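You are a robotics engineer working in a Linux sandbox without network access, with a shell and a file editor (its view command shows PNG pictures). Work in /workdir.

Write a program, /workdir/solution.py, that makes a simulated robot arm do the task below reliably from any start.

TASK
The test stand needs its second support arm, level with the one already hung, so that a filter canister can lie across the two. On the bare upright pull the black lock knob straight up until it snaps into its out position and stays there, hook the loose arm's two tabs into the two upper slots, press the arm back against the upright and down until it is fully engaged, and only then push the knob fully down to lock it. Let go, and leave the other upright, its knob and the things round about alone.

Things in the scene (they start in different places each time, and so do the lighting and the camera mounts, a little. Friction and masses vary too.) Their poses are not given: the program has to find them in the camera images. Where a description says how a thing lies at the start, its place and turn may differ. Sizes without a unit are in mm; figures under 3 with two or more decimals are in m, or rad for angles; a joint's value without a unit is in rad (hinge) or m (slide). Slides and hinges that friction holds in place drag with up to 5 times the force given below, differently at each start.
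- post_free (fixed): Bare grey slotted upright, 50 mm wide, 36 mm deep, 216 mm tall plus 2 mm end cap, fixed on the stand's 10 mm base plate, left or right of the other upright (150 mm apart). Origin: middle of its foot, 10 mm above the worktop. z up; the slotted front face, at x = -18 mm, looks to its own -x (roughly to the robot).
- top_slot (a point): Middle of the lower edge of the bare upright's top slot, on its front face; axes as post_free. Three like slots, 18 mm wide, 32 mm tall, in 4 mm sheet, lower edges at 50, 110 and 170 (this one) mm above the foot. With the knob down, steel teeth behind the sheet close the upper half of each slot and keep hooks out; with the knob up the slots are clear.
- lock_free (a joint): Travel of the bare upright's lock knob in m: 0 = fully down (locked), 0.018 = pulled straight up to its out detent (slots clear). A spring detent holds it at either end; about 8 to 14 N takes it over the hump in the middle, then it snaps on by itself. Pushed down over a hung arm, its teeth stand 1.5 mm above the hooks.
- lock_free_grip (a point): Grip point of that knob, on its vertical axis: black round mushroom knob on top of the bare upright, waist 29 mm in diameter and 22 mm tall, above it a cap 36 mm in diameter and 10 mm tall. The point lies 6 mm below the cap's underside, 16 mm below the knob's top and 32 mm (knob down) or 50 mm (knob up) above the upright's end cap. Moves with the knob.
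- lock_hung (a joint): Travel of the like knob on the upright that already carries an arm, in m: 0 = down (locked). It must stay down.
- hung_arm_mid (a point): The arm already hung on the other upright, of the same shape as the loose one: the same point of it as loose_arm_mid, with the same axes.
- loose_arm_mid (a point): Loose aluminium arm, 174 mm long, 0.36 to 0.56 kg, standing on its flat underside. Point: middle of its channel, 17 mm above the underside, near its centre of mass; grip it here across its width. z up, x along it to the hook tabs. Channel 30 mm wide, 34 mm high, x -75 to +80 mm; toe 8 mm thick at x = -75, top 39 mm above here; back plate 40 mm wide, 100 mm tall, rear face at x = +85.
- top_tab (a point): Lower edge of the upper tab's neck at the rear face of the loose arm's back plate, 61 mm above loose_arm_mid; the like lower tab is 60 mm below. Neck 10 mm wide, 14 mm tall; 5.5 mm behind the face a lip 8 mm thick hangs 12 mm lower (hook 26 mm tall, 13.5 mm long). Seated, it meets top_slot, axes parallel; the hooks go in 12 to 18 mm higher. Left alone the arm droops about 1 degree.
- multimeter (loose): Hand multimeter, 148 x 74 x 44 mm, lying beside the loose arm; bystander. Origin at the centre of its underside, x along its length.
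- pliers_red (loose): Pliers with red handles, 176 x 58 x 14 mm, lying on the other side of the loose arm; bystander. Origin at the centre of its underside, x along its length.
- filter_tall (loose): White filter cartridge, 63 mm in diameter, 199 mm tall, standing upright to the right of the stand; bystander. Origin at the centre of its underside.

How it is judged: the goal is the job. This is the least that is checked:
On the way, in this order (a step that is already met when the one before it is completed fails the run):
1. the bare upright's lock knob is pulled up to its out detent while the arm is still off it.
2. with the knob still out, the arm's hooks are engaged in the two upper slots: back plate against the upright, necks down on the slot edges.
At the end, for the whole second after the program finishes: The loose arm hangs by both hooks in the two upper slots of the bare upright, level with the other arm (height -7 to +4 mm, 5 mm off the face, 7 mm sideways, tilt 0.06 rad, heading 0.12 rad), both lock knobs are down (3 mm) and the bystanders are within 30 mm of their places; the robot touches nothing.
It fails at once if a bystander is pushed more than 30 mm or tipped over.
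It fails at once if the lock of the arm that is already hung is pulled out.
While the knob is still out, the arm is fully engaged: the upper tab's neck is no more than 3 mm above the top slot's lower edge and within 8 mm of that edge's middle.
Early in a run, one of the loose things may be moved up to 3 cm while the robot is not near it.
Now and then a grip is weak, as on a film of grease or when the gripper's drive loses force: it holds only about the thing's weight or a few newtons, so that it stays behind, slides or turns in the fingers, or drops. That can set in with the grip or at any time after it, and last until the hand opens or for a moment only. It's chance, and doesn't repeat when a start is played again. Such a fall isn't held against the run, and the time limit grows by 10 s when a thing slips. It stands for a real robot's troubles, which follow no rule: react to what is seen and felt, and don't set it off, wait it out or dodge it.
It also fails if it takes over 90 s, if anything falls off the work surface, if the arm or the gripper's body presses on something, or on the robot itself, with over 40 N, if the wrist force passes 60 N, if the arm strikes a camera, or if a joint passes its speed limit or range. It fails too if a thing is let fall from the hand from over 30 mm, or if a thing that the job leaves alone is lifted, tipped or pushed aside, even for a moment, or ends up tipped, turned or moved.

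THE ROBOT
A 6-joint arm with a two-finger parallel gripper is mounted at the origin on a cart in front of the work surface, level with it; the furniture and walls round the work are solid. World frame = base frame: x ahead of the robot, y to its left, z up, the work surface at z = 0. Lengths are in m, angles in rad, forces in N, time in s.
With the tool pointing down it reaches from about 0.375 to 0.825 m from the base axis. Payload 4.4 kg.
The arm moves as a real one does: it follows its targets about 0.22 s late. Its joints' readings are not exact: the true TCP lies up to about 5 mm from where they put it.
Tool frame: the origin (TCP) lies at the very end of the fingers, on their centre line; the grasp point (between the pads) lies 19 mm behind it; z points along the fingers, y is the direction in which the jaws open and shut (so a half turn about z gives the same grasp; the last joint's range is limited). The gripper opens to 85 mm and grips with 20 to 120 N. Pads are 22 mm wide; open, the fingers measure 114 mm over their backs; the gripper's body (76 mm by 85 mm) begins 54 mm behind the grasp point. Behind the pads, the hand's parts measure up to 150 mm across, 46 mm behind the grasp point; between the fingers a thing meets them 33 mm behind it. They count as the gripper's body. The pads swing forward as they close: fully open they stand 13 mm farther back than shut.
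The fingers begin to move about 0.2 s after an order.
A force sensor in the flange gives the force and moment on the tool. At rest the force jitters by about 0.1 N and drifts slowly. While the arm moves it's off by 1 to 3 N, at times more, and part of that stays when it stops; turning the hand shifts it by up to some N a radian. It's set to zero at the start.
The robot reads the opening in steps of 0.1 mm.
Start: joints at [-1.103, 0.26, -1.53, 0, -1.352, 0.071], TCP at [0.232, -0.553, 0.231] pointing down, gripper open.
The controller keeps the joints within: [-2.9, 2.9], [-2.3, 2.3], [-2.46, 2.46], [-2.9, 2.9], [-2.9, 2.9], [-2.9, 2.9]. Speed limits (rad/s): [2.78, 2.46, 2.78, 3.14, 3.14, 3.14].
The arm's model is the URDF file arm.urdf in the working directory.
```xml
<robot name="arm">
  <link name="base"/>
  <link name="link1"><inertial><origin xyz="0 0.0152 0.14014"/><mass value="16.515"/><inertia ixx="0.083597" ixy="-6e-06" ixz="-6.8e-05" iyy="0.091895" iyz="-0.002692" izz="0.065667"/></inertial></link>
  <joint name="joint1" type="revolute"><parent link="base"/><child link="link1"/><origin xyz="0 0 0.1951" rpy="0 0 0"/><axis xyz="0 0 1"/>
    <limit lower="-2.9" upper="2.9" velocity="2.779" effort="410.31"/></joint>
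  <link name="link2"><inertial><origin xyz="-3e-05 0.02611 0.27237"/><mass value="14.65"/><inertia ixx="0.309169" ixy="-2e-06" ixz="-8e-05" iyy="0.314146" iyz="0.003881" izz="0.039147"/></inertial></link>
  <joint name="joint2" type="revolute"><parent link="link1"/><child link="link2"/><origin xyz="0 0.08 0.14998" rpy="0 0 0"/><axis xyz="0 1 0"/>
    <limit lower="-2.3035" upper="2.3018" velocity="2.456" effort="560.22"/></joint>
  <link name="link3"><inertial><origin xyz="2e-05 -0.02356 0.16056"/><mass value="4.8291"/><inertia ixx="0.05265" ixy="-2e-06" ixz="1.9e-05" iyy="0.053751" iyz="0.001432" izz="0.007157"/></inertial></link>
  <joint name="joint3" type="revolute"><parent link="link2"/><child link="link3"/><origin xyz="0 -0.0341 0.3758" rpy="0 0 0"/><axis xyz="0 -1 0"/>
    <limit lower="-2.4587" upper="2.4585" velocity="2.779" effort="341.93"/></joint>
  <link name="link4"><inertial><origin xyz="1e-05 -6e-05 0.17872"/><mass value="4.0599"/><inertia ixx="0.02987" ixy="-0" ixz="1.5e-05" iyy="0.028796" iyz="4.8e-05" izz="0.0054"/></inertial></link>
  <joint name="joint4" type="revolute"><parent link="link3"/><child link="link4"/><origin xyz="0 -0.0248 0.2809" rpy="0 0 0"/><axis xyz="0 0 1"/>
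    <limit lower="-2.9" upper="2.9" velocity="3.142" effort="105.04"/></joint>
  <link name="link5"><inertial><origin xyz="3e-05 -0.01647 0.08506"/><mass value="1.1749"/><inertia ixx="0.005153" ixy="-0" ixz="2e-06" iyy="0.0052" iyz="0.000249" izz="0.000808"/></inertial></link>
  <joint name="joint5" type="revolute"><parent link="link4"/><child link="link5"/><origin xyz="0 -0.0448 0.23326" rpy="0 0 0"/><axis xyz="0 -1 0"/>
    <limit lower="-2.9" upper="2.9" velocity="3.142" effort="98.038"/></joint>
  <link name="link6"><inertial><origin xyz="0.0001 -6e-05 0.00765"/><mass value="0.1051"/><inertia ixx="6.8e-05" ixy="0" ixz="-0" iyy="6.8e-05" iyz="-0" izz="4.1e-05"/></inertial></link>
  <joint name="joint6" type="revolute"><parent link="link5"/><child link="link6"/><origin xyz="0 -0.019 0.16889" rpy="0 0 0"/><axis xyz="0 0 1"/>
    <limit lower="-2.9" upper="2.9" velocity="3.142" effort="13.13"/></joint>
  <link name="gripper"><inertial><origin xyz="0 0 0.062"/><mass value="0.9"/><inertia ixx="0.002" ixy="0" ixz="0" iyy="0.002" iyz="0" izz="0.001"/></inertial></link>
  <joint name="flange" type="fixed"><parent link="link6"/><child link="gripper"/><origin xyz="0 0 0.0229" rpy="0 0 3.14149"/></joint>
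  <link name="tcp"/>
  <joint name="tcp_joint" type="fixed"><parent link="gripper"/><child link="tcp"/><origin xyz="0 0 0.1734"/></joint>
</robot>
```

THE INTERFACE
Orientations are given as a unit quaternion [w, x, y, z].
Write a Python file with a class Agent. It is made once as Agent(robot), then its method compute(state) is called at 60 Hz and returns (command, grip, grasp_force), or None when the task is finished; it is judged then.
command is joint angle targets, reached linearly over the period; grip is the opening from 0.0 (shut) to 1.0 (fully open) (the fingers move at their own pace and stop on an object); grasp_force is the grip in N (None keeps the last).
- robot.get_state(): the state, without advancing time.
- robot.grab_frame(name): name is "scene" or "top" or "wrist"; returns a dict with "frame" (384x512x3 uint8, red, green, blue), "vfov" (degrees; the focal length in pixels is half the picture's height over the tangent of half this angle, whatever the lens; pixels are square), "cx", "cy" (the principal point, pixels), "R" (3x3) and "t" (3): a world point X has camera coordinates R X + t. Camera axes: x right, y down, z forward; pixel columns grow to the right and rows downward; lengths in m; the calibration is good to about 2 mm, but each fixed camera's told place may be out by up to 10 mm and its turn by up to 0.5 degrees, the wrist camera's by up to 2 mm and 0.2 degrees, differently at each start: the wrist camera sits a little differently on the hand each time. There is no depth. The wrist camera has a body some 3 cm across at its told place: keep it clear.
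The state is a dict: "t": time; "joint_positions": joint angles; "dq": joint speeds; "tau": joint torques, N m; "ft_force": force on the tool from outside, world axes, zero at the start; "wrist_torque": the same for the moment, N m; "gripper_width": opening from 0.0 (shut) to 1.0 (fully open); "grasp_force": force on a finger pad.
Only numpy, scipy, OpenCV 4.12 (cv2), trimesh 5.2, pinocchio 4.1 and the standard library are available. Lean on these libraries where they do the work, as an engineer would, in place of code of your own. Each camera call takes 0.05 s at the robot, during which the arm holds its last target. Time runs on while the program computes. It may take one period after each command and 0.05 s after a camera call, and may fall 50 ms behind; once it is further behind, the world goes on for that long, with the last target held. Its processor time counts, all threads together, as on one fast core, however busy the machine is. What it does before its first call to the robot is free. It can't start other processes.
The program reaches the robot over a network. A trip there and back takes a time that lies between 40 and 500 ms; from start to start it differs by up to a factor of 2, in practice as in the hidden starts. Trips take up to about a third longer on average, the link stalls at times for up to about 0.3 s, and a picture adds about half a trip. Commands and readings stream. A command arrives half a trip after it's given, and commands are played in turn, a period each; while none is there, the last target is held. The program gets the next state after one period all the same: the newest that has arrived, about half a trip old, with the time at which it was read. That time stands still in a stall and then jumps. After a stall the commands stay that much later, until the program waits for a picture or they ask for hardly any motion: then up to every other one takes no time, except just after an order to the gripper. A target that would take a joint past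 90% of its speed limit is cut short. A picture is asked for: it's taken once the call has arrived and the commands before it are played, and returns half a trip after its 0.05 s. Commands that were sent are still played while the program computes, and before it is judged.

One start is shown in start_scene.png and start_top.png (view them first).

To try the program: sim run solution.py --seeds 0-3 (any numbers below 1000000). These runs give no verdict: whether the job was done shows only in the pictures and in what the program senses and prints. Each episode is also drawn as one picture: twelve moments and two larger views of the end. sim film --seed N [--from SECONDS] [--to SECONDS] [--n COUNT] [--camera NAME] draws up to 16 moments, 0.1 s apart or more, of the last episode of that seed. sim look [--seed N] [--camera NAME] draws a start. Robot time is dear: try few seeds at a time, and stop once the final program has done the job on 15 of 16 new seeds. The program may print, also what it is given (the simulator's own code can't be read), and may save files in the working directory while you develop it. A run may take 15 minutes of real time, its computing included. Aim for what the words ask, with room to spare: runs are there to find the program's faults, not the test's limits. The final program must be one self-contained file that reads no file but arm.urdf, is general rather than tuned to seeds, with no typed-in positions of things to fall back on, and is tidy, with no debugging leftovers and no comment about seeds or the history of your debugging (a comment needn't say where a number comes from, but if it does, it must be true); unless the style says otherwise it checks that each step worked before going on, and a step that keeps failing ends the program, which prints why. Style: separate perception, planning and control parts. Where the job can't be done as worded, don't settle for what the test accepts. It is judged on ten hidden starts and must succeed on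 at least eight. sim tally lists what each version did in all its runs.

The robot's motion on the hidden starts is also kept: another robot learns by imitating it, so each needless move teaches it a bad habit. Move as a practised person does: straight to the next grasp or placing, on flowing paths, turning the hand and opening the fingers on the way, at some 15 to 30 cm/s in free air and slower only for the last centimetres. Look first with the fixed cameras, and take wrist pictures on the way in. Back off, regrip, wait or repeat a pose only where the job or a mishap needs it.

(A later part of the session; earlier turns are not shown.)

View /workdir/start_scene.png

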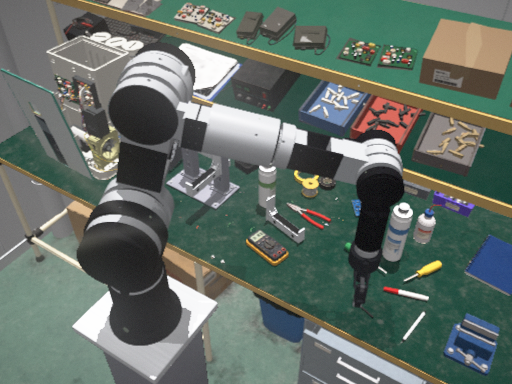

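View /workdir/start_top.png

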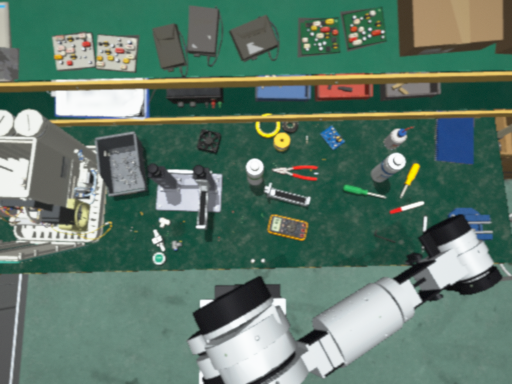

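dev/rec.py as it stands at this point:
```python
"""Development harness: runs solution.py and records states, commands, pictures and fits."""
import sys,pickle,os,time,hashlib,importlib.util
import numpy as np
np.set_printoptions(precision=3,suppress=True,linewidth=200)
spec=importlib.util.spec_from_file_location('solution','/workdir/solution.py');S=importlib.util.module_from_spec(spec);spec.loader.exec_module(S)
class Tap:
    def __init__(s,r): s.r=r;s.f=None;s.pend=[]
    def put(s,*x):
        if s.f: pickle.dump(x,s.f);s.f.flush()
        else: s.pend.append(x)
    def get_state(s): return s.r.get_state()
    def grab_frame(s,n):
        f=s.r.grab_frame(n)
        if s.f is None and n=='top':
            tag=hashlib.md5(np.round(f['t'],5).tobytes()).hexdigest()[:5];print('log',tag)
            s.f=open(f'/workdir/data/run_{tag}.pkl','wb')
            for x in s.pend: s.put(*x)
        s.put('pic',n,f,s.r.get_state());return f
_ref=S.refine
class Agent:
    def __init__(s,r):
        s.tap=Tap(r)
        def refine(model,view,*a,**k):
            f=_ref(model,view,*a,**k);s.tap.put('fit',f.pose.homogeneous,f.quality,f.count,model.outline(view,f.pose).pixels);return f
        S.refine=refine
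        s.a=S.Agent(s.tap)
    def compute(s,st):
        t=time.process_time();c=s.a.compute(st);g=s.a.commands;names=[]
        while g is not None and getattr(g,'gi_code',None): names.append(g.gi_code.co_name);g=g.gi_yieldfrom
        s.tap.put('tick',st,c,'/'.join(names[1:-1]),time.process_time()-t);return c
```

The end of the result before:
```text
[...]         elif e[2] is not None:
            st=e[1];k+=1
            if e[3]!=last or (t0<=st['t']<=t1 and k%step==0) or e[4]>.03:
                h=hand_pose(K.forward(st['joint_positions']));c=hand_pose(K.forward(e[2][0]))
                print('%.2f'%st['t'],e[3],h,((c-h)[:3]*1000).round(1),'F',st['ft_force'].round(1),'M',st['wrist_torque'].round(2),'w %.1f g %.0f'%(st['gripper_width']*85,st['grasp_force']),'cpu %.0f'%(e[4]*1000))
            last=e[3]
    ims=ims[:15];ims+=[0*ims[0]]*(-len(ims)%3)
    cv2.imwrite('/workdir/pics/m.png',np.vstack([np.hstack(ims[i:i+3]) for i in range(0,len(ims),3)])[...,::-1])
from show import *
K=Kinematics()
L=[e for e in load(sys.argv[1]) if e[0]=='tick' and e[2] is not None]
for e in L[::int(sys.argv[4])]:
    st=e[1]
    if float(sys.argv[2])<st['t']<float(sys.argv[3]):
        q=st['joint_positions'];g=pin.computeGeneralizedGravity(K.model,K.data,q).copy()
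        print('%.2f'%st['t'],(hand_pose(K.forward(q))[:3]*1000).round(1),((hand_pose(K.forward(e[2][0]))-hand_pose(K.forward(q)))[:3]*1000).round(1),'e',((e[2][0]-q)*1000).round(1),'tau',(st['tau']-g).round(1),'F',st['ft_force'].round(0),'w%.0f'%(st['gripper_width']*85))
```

```bash
cd /workdir && time sim run dev/rec.py --seeds 1-4
```

```text
seed 1: ran (23.8 s, 0.43 s of it while the program computed)
  peaks (forces smoothed over 0.04 s; joint_speed as a share of its limit): {'wrist_N': 33.41, 'joint_speed': 0.38}
  printed:
    PADS [-0.098 -1.363 -1.588] 0.6874530795591197
    log f61d8
    KNOBGRIP [-0.908 -8.717  9.227] 4.048298180193033
    PULL 15.238834337105942 9.943848937713328
    PULL2 False 3.145427083114761 8.90441597171593 -0.4210826383835298
    KNOB 0.016005530691831006
    ARMGRIP [-3.118  2.161 18.374] 0.028776580796252924 B
    TABLE -0.40083011643870375 1.892738991888578
    SLIP [ 0.042  0.    -0.017] -0.0014462710231996582
    TOUCH -1.137901675915532
    DOWN True -0.564701042746002 [-12.399  -2.006   8.034]
    SLIP [-0.108  0.    -0.236] -0.00696118099752896
    HEIGHT -1.2125573837801877
    SEATED [ 1.436  0.711 -2.225] [ 0.001 -0.027  0.   ]
    PRESS True 0.12459275637310974
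    Done: the arm is hung and locked.
seed 2: ran (26.37 s, 0.44 s of it while the program computed)
  peaks (forces smoothed over 0.04 s; joint_speed as a share of its limit): {'wrist_N': 36.08, 'joint_speed': 0.3}
  printed:
    PADS [-0.667  0.246 -1.034] 0.6698702056805769
    log 27082
    KNOBGRIP [-1.715 -8.303  9.849] 4.995527457494764
    PULL 15.896852558499587 9.480418970532423
    PULL2 False 3.6071979448186333 8.300962771949195 -0.41762943861684
    KNOB 0.016488592632466905
    ARMGRIP [-3.29   3.223 14.117] 0.028914929742388757 B
    TABLE -0.4139233804378098 1.4224184537969222
    SLIP [ 0.201  0.    -0.244] -0.003505518411189852
    TOUCH -0.3486779916420095
    DOWN True -0.6232180901890594 [-14.407   2.815   8.071]
    SLIP [ 0.149  0.    -0.079] -0.016616610639115872
    HEIGHT -1.434153583233795
    SEATED [ 1.06  -0.947 -2.067] [-0.002 -0.029 -0.002]
    PRESS True 0.5304201982681
    Done: the arm is hung and locked.
seed 3: ran (24.33 s, 0.33 s of it while the program computed)
  peaks (forces smoothed over 0.04 s; joint_speed as a share of its limit): {'wrist_N': 33.44, 'joint_speed': 0.51}
  printed:
    PADS [ 0.839 -0.015 -1.939] 0.6732955045885357
    log 327c3
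    KNOBGRIP [-0.572 -0.6    5.901] 4.44969915751936
    PULL 15.218194382473394 8.682797160817657
    PULL2 False 4.230207047513581 7.196031112871648 -0.346031112872458
    KNOB 0.015326513226203235
    ARMGRIP [ 0.696  3.658 23.217] 0.028776580796252924 B
    TABLE 1.3513910615838947 3.003237544623488
    SLIP [ 0.014  0.    -0.272] 0.0002805547050703327
    TOUCH -1.046761003555079
    DOWN True 0.10640848839466033 [-8.579 -0.506  6.404]
    SLIP [-0.082  0.    -0.415] -0.011406935093861665
    HEIGHT -0.7387790481751116
    SEATED [ 2.079  0.36  -3.45 ] [ 0.    -0.035  0.003]
    PRESS True -1.166494083103209
    Done: the arm is hung and locked.
seed 4: ran (25.8 s, 0.33 s of it while the program computed)
  peaks (forces smoothed over 0.04 s; joint_speed as a share of its limit): {'wrist_N': 36.22, 'joint_speed': 0.31}
  printed:
    PADS [ 0.942 -0.07   0.41 ] 0.6914256964802931
    log 802b9
    KNOBGRIP [-1.311 -6.875 10.009] 4.203954126312137
    PULL 16.26996215971999 10.367121668370894
    PULL2 False 3.8948418982323414 9.356723761342833 -0.4733904280105339
    KNOB 0.01652146329109866
    ARMGRIP [-2.394  4.241 17.321] 0.02905327868852459 A
    TABLE -3.520676914026223 -0.4530833538477026
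    SLIP [ 0.439  0.    -0.269] 0.017928174414767017
    TOUCH -3.305632872865623
    DOWN True 0.08634598074698518 [-8.771  0.98   6.17 ]
    SLIP [-0.181  0.     1.059] 0.030787983329598312
    HEIGHT -2.0720264408965323
    SEATED [ 3.254 -0.219  2.789] [-0.    -0.06  -0.002]
    PRESS True 3.754199480810627
    Done: the arm is hung and locked.
seed 1 drawn, picture: /workdir/pics/film_39_1.png
seed 2 drawn, picture: /workdir/pics/film_39_2.png
seed 3 drawn, picture: /workdir/pics/film_39_3.png
seed 4 drawn, picture: /workdir/pics/film_39_4.png
4 run

real	1m45.750s
user	0m0.058s
sys	0m0.015s
```

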